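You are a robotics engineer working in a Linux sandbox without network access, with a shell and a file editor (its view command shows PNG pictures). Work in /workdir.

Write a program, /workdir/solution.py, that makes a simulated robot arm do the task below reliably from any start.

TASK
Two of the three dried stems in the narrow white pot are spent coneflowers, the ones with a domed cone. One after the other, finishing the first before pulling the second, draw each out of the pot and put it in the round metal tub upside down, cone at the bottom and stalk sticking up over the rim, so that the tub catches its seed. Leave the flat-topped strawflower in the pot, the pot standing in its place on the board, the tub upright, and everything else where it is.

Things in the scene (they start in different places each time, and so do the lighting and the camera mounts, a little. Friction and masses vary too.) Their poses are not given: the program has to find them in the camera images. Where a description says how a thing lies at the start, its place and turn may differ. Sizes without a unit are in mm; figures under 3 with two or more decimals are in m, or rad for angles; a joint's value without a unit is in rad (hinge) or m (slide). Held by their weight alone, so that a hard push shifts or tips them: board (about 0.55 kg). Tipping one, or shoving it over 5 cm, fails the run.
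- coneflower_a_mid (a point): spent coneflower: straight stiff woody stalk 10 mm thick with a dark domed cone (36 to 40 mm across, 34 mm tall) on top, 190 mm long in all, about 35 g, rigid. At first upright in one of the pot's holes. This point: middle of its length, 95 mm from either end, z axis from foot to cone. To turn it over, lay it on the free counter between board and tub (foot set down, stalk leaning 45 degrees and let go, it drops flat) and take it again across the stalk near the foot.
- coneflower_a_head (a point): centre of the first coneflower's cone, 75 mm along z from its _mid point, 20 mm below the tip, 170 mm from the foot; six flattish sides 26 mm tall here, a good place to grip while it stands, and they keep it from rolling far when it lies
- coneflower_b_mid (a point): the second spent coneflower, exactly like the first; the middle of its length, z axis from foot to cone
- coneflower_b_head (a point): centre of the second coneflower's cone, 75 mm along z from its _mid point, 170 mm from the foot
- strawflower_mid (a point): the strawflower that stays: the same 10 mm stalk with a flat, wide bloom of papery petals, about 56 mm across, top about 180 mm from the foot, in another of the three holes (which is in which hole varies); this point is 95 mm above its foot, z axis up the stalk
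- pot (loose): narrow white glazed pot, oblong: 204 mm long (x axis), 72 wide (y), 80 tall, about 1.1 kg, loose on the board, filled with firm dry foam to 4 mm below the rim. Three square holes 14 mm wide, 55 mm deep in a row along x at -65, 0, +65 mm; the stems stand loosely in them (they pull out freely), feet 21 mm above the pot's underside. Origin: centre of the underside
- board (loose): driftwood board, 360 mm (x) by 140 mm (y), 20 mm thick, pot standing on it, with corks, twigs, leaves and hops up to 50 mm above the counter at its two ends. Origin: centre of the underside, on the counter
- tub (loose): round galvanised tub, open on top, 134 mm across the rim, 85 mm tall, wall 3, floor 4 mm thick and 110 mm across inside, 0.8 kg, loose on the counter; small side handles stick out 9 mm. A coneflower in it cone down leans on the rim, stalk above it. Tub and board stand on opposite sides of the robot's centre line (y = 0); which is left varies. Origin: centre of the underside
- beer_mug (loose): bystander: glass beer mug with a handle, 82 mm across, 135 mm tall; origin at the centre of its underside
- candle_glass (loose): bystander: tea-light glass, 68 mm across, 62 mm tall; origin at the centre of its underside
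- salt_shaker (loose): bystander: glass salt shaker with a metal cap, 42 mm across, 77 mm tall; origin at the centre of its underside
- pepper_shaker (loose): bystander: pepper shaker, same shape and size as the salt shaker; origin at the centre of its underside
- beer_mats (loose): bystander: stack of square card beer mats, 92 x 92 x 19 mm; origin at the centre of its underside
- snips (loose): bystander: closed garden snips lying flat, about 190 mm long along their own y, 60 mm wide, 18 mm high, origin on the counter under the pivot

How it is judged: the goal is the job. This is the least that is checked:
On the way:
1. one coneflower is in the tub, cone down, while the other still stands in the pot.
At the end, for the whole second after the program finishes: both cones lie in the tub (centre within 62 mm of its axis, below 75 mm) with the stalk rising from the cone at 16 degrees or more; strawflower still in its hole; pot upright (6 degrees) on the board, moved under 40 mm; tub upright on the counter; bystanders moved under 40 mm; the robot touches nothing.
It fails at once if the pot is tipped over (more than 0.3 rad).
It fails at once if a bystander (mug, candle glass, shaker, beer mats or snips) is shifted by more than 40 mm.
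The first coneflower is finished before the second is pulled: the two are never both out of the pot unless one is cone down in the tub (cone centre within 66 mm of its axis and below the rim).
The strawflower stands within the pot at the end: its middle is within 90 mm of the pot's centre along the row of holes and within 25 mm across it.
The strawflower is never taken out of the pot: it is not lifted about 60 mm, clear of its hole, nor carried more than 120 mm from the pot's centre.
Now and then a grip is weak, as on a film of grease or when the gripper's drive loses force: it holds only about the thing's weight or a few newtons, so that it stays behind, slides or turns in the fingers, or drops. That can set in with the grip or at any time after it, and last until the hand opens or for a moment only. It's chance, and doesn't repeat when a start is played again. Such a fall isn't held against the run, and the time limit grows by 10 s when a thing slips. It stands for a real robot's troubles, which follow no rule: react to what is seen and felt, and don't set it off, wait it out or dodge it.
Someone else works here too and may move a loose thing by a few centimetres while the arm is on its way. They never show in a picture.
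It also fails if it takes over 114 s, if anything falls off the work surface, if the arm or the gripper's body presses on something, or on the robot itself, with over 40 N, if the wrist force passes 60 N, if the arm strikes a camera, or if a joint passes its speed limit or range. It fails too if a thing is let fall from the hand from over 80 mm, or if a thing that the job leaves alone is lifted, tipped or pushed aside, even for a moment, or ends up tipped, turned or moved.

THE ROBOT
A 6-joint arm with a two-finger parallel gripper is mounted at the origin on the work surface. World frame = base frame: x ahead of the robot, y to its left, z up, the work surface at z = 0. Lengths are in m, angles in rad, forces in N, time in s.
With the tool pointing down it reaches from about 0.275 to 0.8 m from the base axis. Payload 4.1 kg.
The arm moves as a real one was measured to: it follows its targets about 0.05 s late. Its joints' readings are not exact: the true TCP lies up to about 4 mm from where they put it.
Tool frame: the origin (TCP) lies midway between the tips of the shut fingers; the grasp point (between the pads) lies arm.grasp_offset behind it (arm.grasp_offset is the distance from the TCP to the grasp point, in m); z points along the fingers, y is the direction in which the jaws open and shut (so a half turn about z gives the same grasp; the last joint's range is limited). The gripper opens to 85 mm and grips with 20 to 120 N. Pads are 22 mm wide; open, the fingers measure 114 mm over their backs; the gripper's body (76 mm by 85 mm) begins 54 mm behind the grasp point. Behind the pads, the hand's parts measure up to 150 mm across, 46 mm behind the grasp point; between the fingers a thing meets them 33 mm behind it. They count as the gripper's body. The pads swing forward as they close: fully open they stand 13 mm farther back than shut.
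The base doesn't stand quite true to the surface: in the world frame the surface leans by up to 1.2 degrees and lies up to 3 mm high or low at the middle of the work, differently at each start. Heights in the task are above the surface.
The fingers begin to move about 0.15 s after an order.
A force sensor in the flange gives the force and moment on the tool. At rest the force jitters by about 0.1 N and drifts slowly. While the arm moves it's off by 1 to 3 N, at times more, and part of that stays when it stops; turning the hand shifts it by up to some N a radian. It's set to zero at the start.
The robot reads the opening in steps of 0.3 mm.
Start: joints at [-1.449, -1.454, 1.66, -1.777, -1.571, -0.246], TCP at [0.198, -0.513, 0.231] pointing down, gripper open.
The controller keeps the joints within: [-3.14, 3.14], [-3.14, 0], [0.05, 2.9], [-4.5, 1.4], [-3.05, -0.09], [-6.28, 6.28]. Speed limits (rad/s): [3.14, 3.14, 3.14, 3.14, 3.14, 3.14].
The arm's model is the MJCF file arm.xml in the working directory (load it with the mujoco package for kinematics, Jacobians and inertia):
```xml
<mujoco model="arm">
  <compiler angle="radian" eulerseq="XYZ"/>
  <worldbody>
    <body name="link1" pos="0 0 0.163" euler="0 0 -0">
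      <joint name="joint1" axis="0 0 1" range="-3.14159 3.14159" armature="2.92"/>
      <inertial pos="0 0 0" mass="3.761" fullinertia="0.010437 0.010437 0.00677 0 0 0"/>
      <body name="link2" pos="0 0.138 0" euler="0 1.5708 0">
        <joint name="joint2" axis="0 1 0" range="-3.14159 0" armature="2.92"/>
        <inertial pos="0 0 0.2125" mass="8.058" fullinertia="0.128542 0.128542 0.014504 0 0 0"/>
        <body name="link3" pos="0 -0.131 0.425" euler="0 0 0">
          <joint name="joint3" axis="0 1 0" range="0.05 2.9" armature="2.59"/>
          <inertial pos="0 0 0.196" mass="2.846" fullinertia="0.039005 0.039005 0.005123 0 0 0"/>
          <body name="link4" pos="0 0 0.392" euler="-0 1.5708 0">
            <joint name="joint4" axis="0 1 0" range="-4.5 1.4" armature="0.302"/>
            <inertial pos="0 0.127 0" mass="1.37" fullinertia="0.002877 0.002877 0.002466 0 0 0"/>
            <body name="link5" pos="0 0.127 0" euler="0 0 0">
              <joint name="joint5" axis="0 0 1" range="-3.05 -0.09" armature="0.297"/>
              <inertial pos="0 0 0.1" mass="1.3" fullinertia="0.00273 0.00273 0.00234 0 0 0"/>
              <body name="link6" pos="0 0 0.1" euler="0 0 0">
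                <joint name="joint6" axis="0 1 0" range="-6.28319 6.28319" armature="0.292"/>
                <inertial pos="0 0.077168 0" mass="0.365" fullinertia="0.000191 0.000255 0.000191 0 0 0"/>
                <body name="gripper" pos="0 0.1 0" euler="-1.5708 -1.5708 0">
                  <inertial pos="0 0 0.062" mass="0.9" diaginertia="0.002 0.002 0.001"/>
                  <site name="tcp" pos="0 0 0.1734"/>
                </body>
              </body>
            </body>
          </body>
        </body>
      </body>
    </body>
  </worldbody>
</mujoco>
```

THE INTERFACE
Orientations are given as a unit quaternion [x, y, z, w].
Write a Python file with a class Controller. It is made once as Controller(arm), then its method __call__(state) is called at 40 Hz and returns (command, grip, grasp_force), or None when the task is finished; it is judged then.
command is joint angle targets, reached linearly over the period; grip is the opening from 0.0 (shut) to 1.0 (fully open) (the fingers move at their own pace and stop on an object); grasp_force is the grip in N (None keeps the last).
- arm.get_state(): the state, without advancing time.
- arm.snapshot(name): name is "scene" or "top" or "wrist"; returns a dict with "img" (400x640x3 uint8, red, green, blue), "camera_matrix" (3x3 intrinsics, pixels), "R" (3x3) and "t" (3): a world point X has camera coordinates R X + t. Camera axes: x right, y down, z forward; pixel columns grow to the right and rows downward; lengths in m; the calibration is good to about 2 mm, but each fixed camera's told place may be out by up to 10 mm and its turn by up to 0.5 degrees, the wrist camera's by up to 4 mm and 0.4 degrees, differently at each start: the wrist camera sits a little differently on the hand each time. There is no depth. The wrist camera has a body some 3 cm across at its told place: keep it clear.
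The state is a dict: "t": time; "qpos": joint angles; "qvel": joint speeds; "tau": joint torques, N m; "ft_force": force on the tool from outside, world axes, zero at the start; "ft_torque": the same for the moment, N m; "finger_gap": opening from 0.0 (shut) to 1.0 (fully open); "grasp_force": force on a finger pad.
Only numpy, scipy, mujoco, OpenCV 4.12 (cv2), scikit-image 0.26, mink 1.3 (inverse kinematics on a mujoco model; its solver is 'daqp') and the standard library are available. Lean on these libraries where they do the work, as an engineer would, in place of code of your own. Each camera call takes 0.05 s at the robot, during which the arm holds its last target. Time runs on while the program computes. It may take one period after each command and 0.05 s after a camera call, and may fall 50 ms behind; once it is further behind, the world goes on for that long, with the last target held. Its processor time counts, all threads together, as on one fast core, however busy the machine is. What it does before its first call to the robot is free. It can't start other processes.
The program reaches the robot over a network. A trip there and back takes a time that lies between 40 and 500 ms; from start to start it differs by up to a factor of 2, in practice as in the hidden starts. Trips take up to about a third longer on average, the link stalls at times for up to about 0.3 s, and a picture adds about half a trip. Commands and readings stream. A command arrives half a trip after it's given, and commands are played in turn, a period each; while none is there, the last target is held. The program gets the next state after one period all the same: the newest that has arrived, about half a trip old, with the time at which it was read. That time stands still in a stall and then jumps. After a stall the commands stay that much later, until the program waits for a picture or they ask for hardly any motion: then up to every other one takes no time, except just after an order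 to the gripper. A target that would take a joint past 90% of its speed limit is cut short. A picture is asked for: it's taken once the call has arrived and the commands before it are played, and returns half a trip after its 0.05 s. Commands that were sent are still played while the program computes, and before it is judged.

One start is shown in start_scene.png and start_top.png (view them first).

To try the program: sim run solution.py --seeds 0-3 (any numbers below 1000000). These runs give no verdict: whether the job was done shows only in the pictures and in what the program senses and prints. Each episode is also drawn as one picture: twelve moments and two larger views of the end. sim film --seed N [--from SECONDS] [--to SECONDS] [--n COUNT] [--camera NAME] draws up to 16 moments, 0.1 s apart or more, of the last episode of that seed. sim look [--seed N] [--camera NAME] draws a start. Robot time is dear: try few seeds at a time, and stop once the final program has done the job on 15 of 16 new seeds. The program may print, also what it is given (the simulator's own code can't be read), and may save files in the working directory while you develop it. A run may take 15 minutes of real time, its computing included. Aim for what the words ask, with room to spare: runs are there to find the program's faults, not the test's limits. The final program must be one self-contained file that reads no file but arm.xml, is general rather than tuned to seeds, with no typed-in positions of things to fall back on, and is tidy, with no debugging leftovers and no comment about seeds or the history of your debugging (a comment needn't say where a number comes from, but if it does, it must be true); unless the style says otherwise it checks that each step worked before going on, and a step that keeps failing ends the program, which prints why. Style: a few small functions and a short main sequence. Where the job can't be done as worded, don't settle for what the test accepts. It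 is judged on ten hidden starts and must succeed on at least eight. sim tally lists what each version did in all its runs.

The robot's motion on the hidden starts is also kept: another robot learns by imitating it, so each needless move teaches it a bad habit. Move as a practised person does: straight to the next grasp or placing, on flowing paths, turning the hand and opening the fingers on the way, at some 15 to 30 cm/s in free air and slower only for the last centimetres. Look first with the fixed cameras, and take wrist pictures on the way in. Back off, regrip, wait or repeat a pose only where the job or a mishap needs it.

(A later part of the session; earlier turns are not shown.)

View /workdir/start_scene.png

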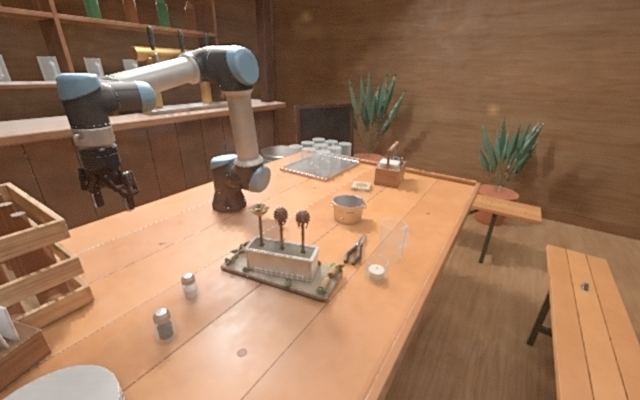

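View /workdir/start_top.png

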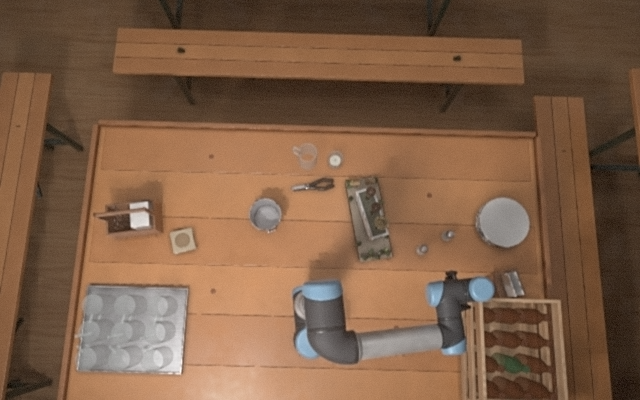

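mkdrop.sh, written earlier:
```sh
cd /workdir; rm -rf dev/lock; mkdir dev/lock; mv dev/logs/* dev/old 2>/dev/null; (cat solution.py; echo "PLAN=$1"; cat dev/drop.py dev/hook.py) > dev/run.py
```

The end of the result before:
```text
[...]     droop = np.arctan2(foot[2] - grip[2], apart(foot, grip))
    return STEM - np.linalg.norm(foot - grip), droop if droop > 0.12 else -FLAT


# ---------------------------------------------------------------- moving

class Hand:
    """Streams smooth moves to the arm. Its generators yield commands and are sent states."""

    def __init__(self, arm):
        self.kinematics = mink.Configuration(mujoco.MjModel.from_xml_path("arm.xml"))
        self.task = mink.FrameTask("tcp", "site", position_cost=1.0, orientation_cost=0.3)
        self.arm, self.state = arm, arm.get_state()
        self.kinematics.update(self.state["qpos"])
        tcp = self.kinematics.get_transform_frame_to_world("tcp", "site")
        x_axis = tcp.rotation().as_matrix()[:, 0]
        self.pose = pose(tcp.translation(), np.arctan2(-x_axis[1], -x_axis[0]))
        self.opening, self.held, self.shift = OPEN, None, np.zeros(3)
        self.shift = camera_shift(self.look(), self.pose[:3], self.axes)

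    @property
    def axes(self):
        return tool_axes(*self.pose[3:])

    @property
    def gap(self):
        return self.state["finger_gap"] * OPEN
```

```bash
cd /workdir && sim run solution.py --seeds 300-307 2>&1 | tail -70; sim tally | tail -1
```

```text
seed 300: ran (34.75 s, 0.05 s of it while the program computed)
  peaks (forces smoothed over 0.04 s; joint_speed as a share of its limit): {'wrist_N': 4.48, 'joint_speed': 0.64}; upsets: ['tub was moved 15 mm at 6.8 s']
  printed:
    Both coneflowers are seen cone down in the tub
seed 301: ran (37.18 s, 0.1 s of it while the program computed)
  peaks (forces smoothed over 0.04 s; joint_speed as a share of its limit): {'wrist_N': 3.47, 'joint_speed': 0.46}; upsets: ['tub was moved 23 mm at 7.8 s']
  printed:
    Both coneflowers are seen cone down in the tub
seed 302: ran (39.2 s)
  peaks (forces smoothed over 0.04 s; joint_speed as a share of its limit): {'wrist_N': 4.18, 'joint_speed': 0.61}; upsets: ['tub was moved 35 mm at 8.8 s']
  printed:
    Both coneflowers are seen cone down in the tub
seed 303: ran (36.21 s, 0.06 s of it while the program computed)
  peaks (forces smoothed over 0.04 s; joint_speed as a share of its limit): {'wrist_N': 4.38, 'joint_speed': 0.57}
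  printed:
    Both coneflowers are seen cone down in the tub
seed 304: ran (44.89 s)
  peaks (forces smoothed over 0.04 s; joint_speed as a share of its limit): {'wrist_N': 4.89, 'joint_speed': 0.63}
  printed:
    At 25.6 s: the coneflower slipped from the fingers
    Both coneflowers are seen cone down in the tub
seed 305: ran (38.85 s)
  peaks (forces smoothed over 0.04 s; joint_speed as a share of its limit): {'wrist_N': 6.29, 'joint_speed': 0.63}; upsets: ['tub was moved 32 mm at 7.5 s']
  printed:
    Both coneflowers are seen cone down in the tub
seed 306: ran (36.28 s, 0.13 s of it while the program computed)
  peaks (forces smoothed over 0.04 s; joint_speed as a share of its limit): {'wrist_N': 4.45, 'joint_speed': 0.54}; upsets: ['tub was moved 31 mm at 7.3 s']
  printed:
    Both coneflowers are seen cone down in the tub
seed 307: ran (36.5 s, 0.05 s of it while the program computed)
  peaks (forces smoothed over 0.04 s; joint_speed as a share of its limit): {'wrist_N': 6.28, 'joint_speed': 0.66}
  printed:
    Both coneflowers are seen cone down in the tub
seed 300 drawn, picture: /workdir/pics/film_99_300.png
seed 301 drawn, picture: /workdir/pics/film_99_301.png
seed 302 drawn, picture: /workdir/pics/film_99_302.png
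seed 303 drawn, picture: /workdir/pics/film_99_303.png
seed 304 drawn, picture: /workdir/pics/film_99_304.png
seed 305 drawn, picture: /workdir/pics/film_99_305.png
seed 306 drawn, picture: /workdir/pics/film_99_306.png
seed 307 drawn, picture: /workdir/pics/film_99_307.png
8 run
version 16, solution.py as it stands: 12 runs, on seeds 102,203,211,214,300-307; peak wrist force 6 N, highest fall 6 mm, largest shift of a thing to be left alone 0 mm
```

```bash
cd /workdir && sim run solution.py --seeds 308-315 2>&1 | tail -70; sim tally | tail -1
```

```text
seed 308: ran (36.39 s)
  peaks (forces smoothed over 0.04 s; joint_speed as a share of its limit): {'wrist_N': 4.75, 'joint_speed': 0.59}; upsets: ['tub was moved 21 mm at 12.8 s']
  printed:
    Both coneflowers are seen cone down in the tub
seed 309: ran (38.0 s)
  peaks (forces smoothed over 0.04 s; joint_speed as a share of its limit): {'wrist_N': 4.46, 'joint_speed': 0.67}
  printed:
    Both coneflowers are seen cone down in the tub
seed 310: ran (37.88 s)
  peaks (forces smoothed over 0.04 s; joint_speed as a share of its limit): {'wrist_N': 2.96, 'joint_speed': 0.63}
  printed:
    Both coneflowers are seen cone down in the tub
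seed 311: ran (36.19 s)
  peaks (forces smoothed over 0.04 s; joint_speed as a share of its limit): {'wrist_N': 4.96, 'joint_speed': 0.66}
  printed:
    Both coneflowers are seen cone down in the tub
seed 312: ran (40.13 s)
  peaks (forces smoothed over 0.04 s; joint_speed as a share of its limit): {'wrist_N': 6.25, 'joint_speed': 0.64}; upsets: ['tub was moved 31 mm at 9.7 s']
  printed:
    Both coneflowers are seen cone down in the tub
seed 313: ran (36.87 s, 0.06 s of it while the program computed)
  peaks (forces smoothed over 0.04 s; joint_speed as a share of its limit): {'wrist_N': 4.5, 'joint_speed': 0.62}; upsets: ['tub was moved 16 mm at 11.8 s']
  printed:
    Both coneflowers are seen cone down in the tub
seed 314: ran (37.81 s)
  peaks (forces smoothed over 0.04 s; joint_speed as a share of its limit): {'wrist_N': 4.66, 'joint_speed': 0.53}; upsets: ['tub was moved 18 mm at 7.9 s']
  printed:
    Both coneflowers are seen cone down in the tub
seed 315: ran (39.11 s)
  peaks (forces smoothed over 0.04 s; joint_speed as a share of its limit): {'wrist_N': 4.15, 'joint_speed': 0.67}
  printed:
    Both coneflowers are seen cone down in the tub
seed 308 drawn, picture: /workdir/pics/film_107_308.png
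seed 309 drawn, picture: /workdir/pics/film_107_309.png
seed 310 drawn, picture: /workdir/pics/film_107_310.png
seed 311 drawn, picture: /workdir/pics/film_107_311.png
seed 312 drawn, picture: /workdir/pics/film_107_312.png
seed 313 drawn, picture: /workdir/pics/film_107_313.png
seed 314 drawn, picture: /workdir/pics/film_107_314.png
seed 315 drawn, picture: /workdir/pics/film_107_315.png
8 run
version 16, solution.py as it stands: 20 runs, on seeds 102,203,211,214,300-315; peak wrist force 6 N, highest fall 6 mm, largest shift of a thing to be left alone 0 mm
```

```bash
cd /workdir && python - <<'E'
import cv2,glob,numpy as np
for k,seeds in enumerate((range(300,308),range(308,316))):
    t=[]
    for s in seeds:
        im=cv2.imread(sorted(glob.glob(f'pics/film_*_{s}.png'))[-1])[675:]
        im=np.hstack([im[:360,120:520],im[90:380,690:1110].repeat(1,0) if 0 else cv2.resize(im[100:350,690:1090],(576,360))])
        cv2.putText(im,str(s),(5,25),0,0.9,(0,255,255),2); t.append(im)
    cv2.imwrite(f'dev/end{k}.png',np.vstack([np.hstack(t[i:i+2]) for i in range(0,8,2)]))
E
```

View /workdir/dev/end0.png

View /workdir/dev/end1.png

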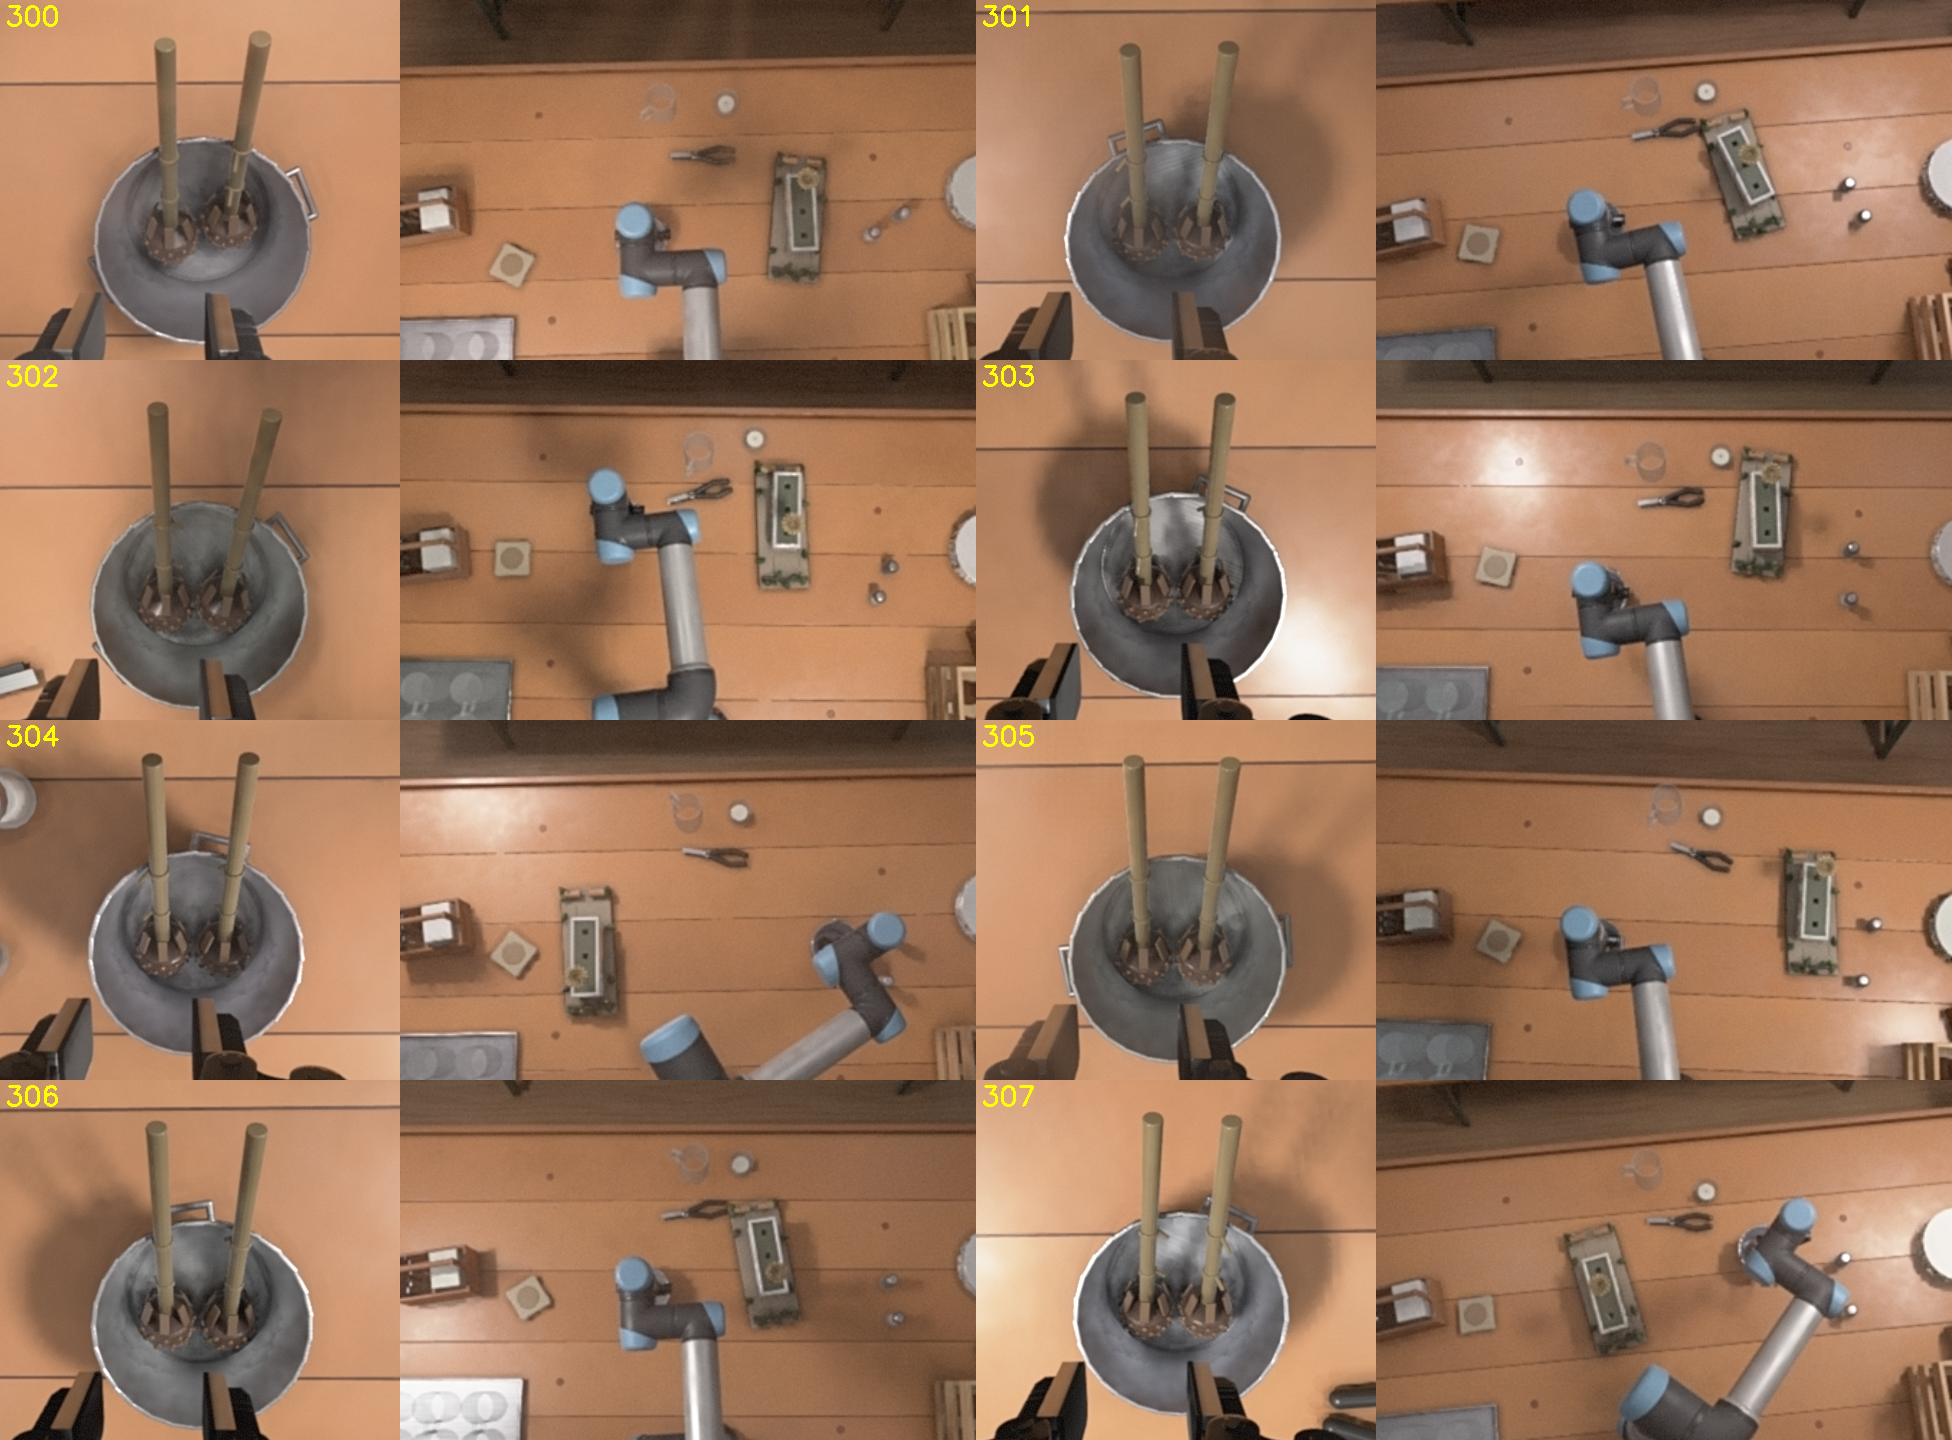

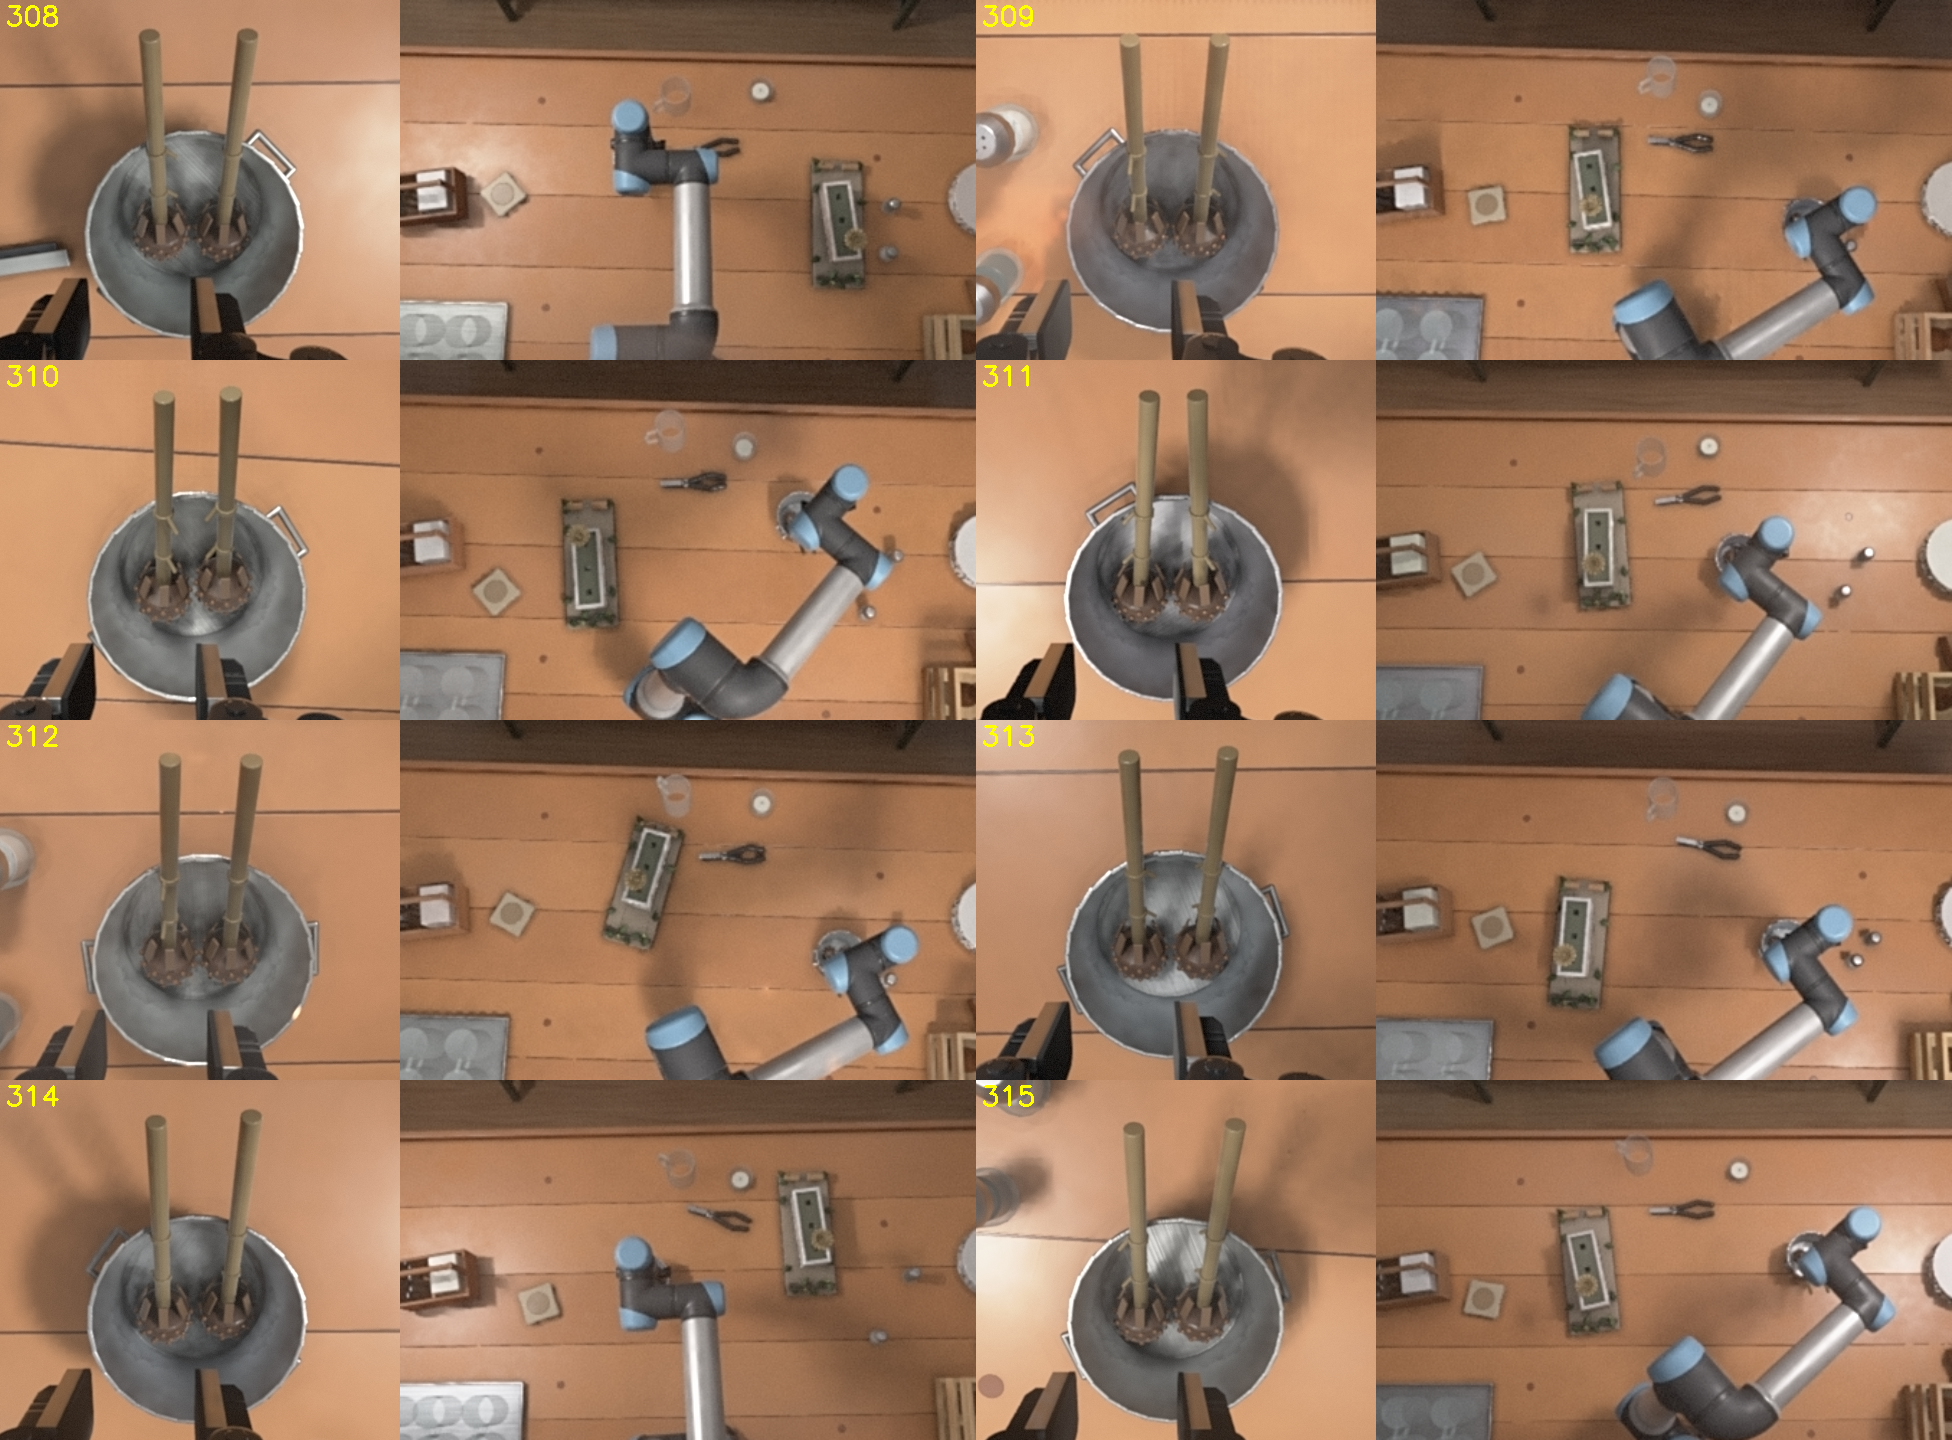

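```bash
cd /workdir && ls -tr pics/film_*_1[4-7].png; cat dev/drop.py; cat dev/mkdrop.sh; wc -l solution.py; python - <<'E'
import ast,re
s=open('solution.py').read(); t=ast.parse(s)
names={n.name for n in ast.walk(t) if isinstance(n,(ast.FunctionDef,ast.ClassDef))}|{n.id for n in ast.walk(t) if isinstance(n,ast.Name) and n.id.isupper()}
print([n for n in names if len(re.findall(r'\b'+n+r'\b',s))<2])
E
```

```text
pics/film_48_14.png
pics/film_48_15.png
pics/film_48_16.png
pics/film_48_17.png
pics/film_51_14.png
pics/film_51_15.png
pics/film_55_15.png

import os as _os, time as _t
_PLAN=PLAN
_k=0
while True:
    try: _os.mkdir('/workdir/dev/lock/%d'%_k); break
    except FileExistsError: _k+=1
_which,_when,_extra=_PLAN[_k%len(_PLAN)]
print('drop',_which,_when,_extra)
_st=Hand.step; _cnt=[0]
def _step(s,target):
    g=_st(s,target); q,grip,f=next(g)
    if s.held and abs(s.held-_which)<.003 or 0<_cnt[0]*PERIOD-_when<.3:
        _cnt[0]+=1
        if 0<_cnt[0]*PERIOD-_when<.3: grip=(_which+_extra)/OPEN
    try: g.send((yield q,grip,f))
    except StopIteration: pass
Hand.step=_step
def main(arm):
    try: yield from Job(arm).bin_next(); print('BINNED')
    except Mishap as why: print('Stopped',why)
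cd /workdir; rm -rf dev/lock; mkdir dev/lock; mv dev/logs/* dev/old 2>/dev/null; (cat solution.py; echo "PLAN=$1"; cat dev/drop.py dev/hook.py) > dev/run.py
701 solution.py
['__call__', 'Controller']
```

```bash
cd /workdir && python - <<'E'
import cv2,numpy as np
ims=[cv2.imread(f'pics/film_48_{s}.png') for s in range(14,18)]
cv2.imwrite('dev/m.png',cv2.resize(np.vstack([np.hstack(ims[:2]),np.hstack(ims[2:])]),None,fx=.8,fy=.8,interpolation=cv2.INTER_AREA))
E
```

View /workdir/dev/m.png

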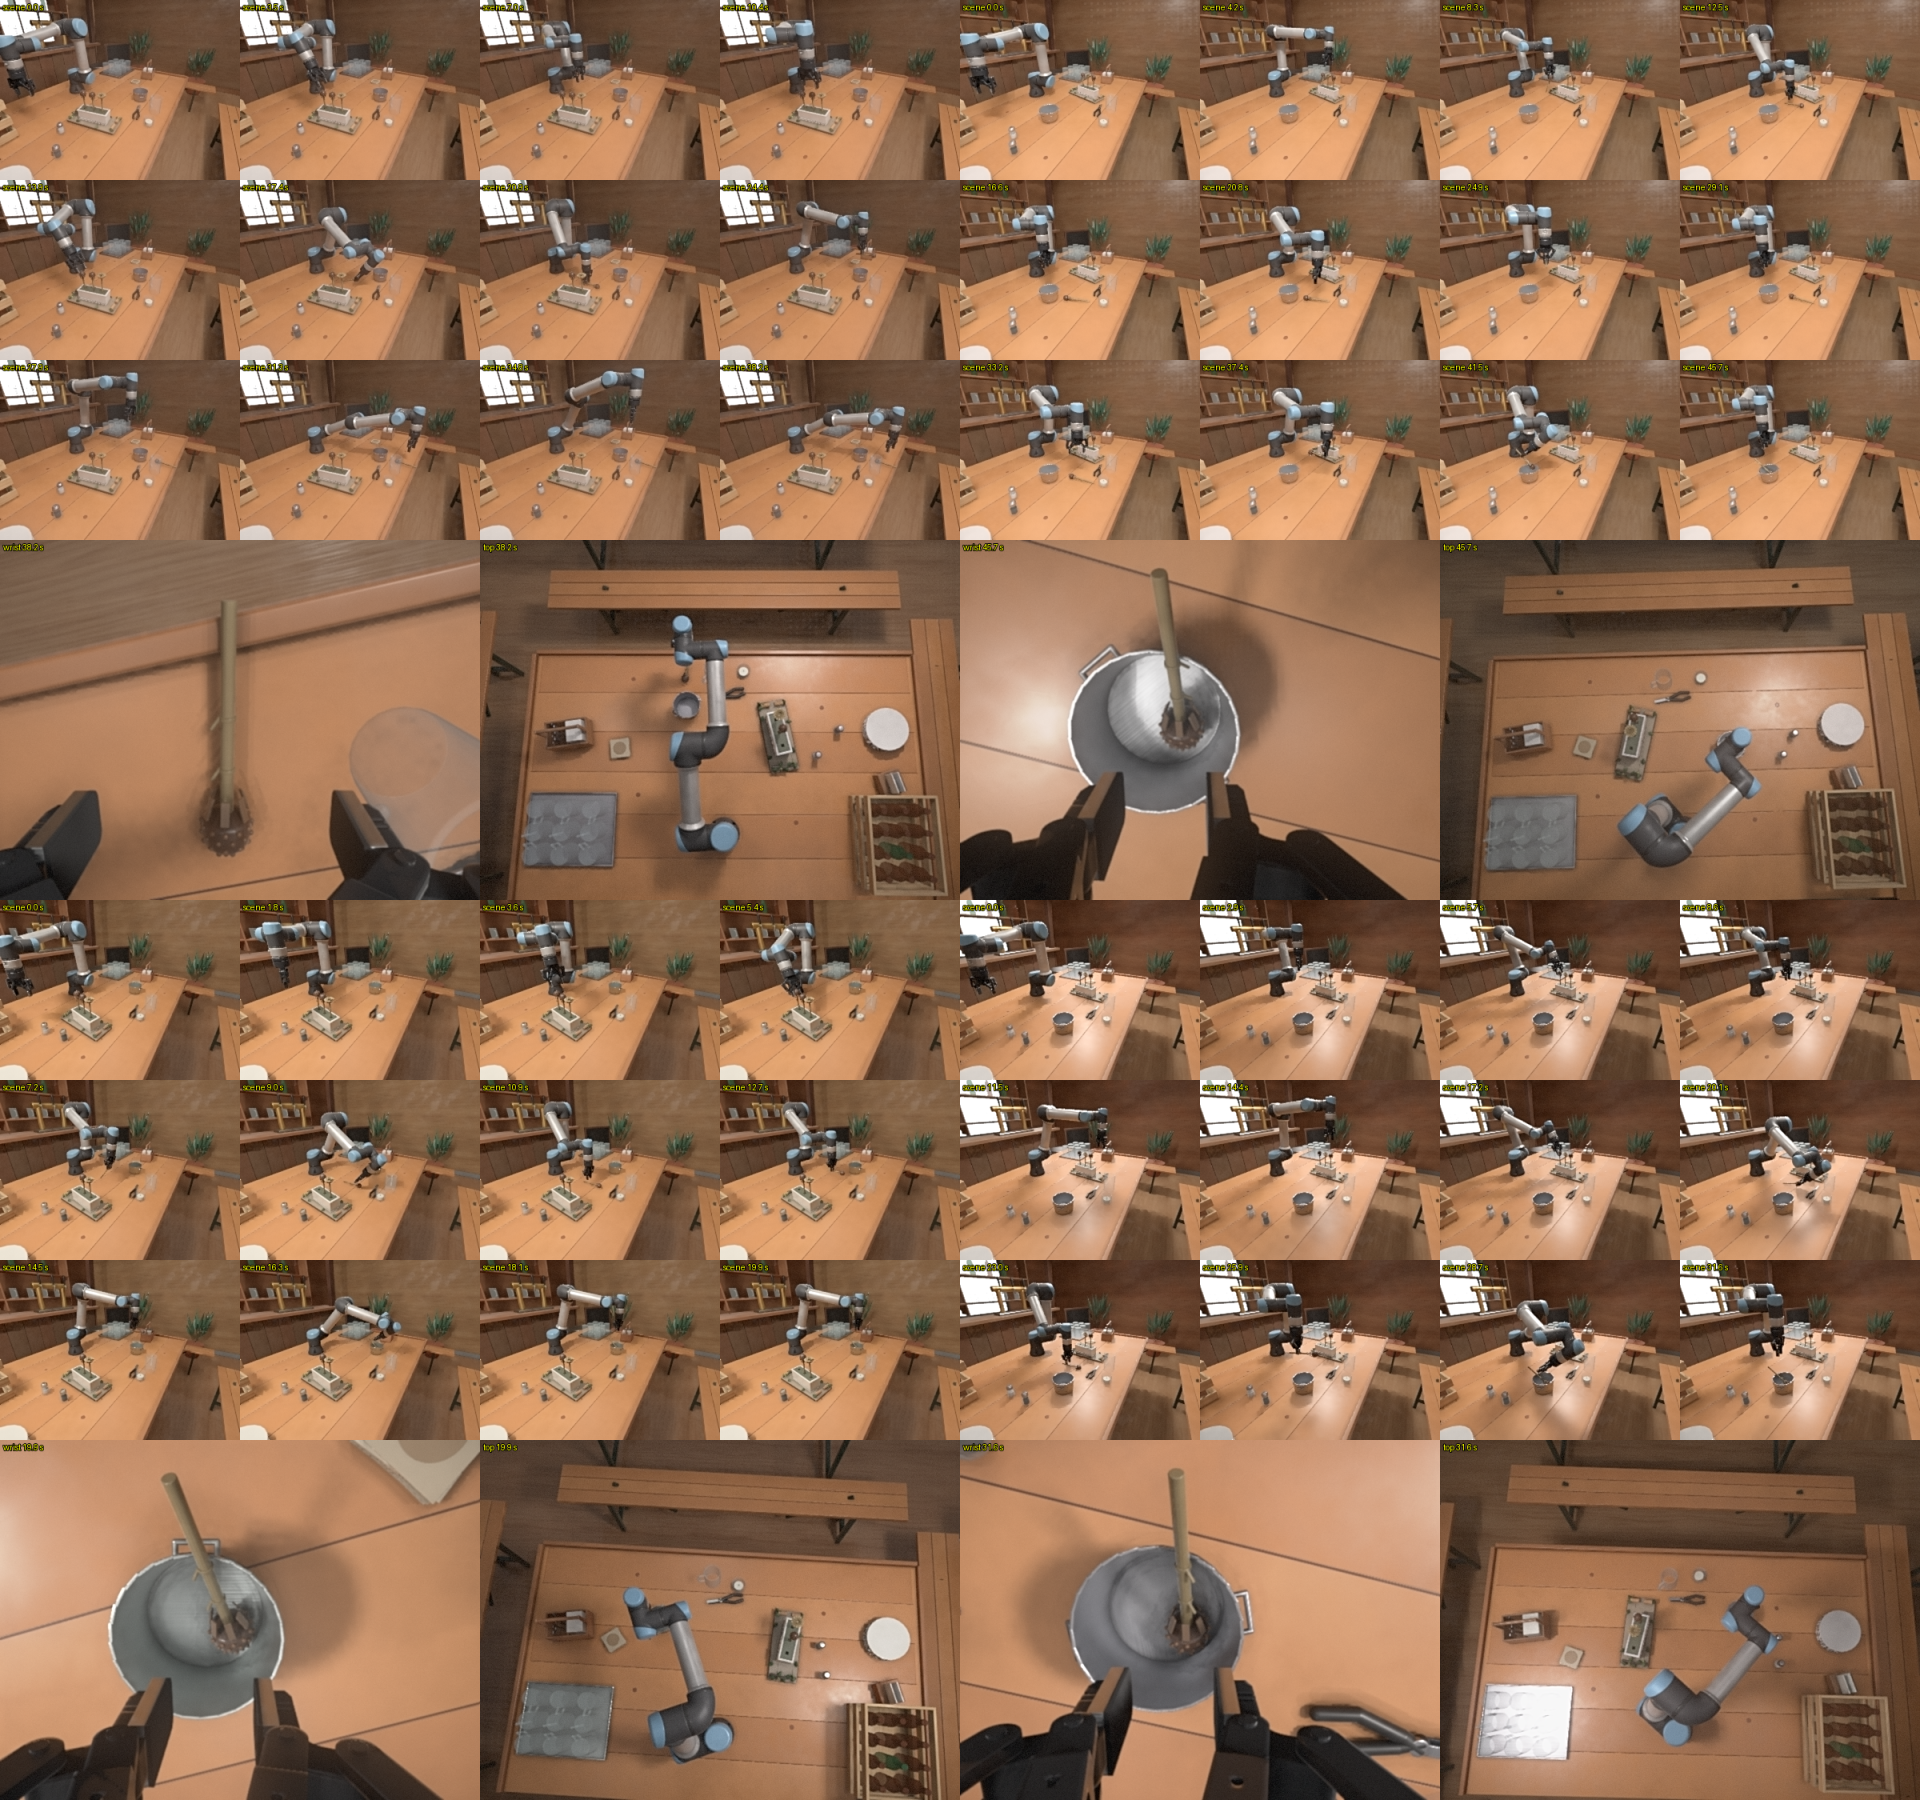

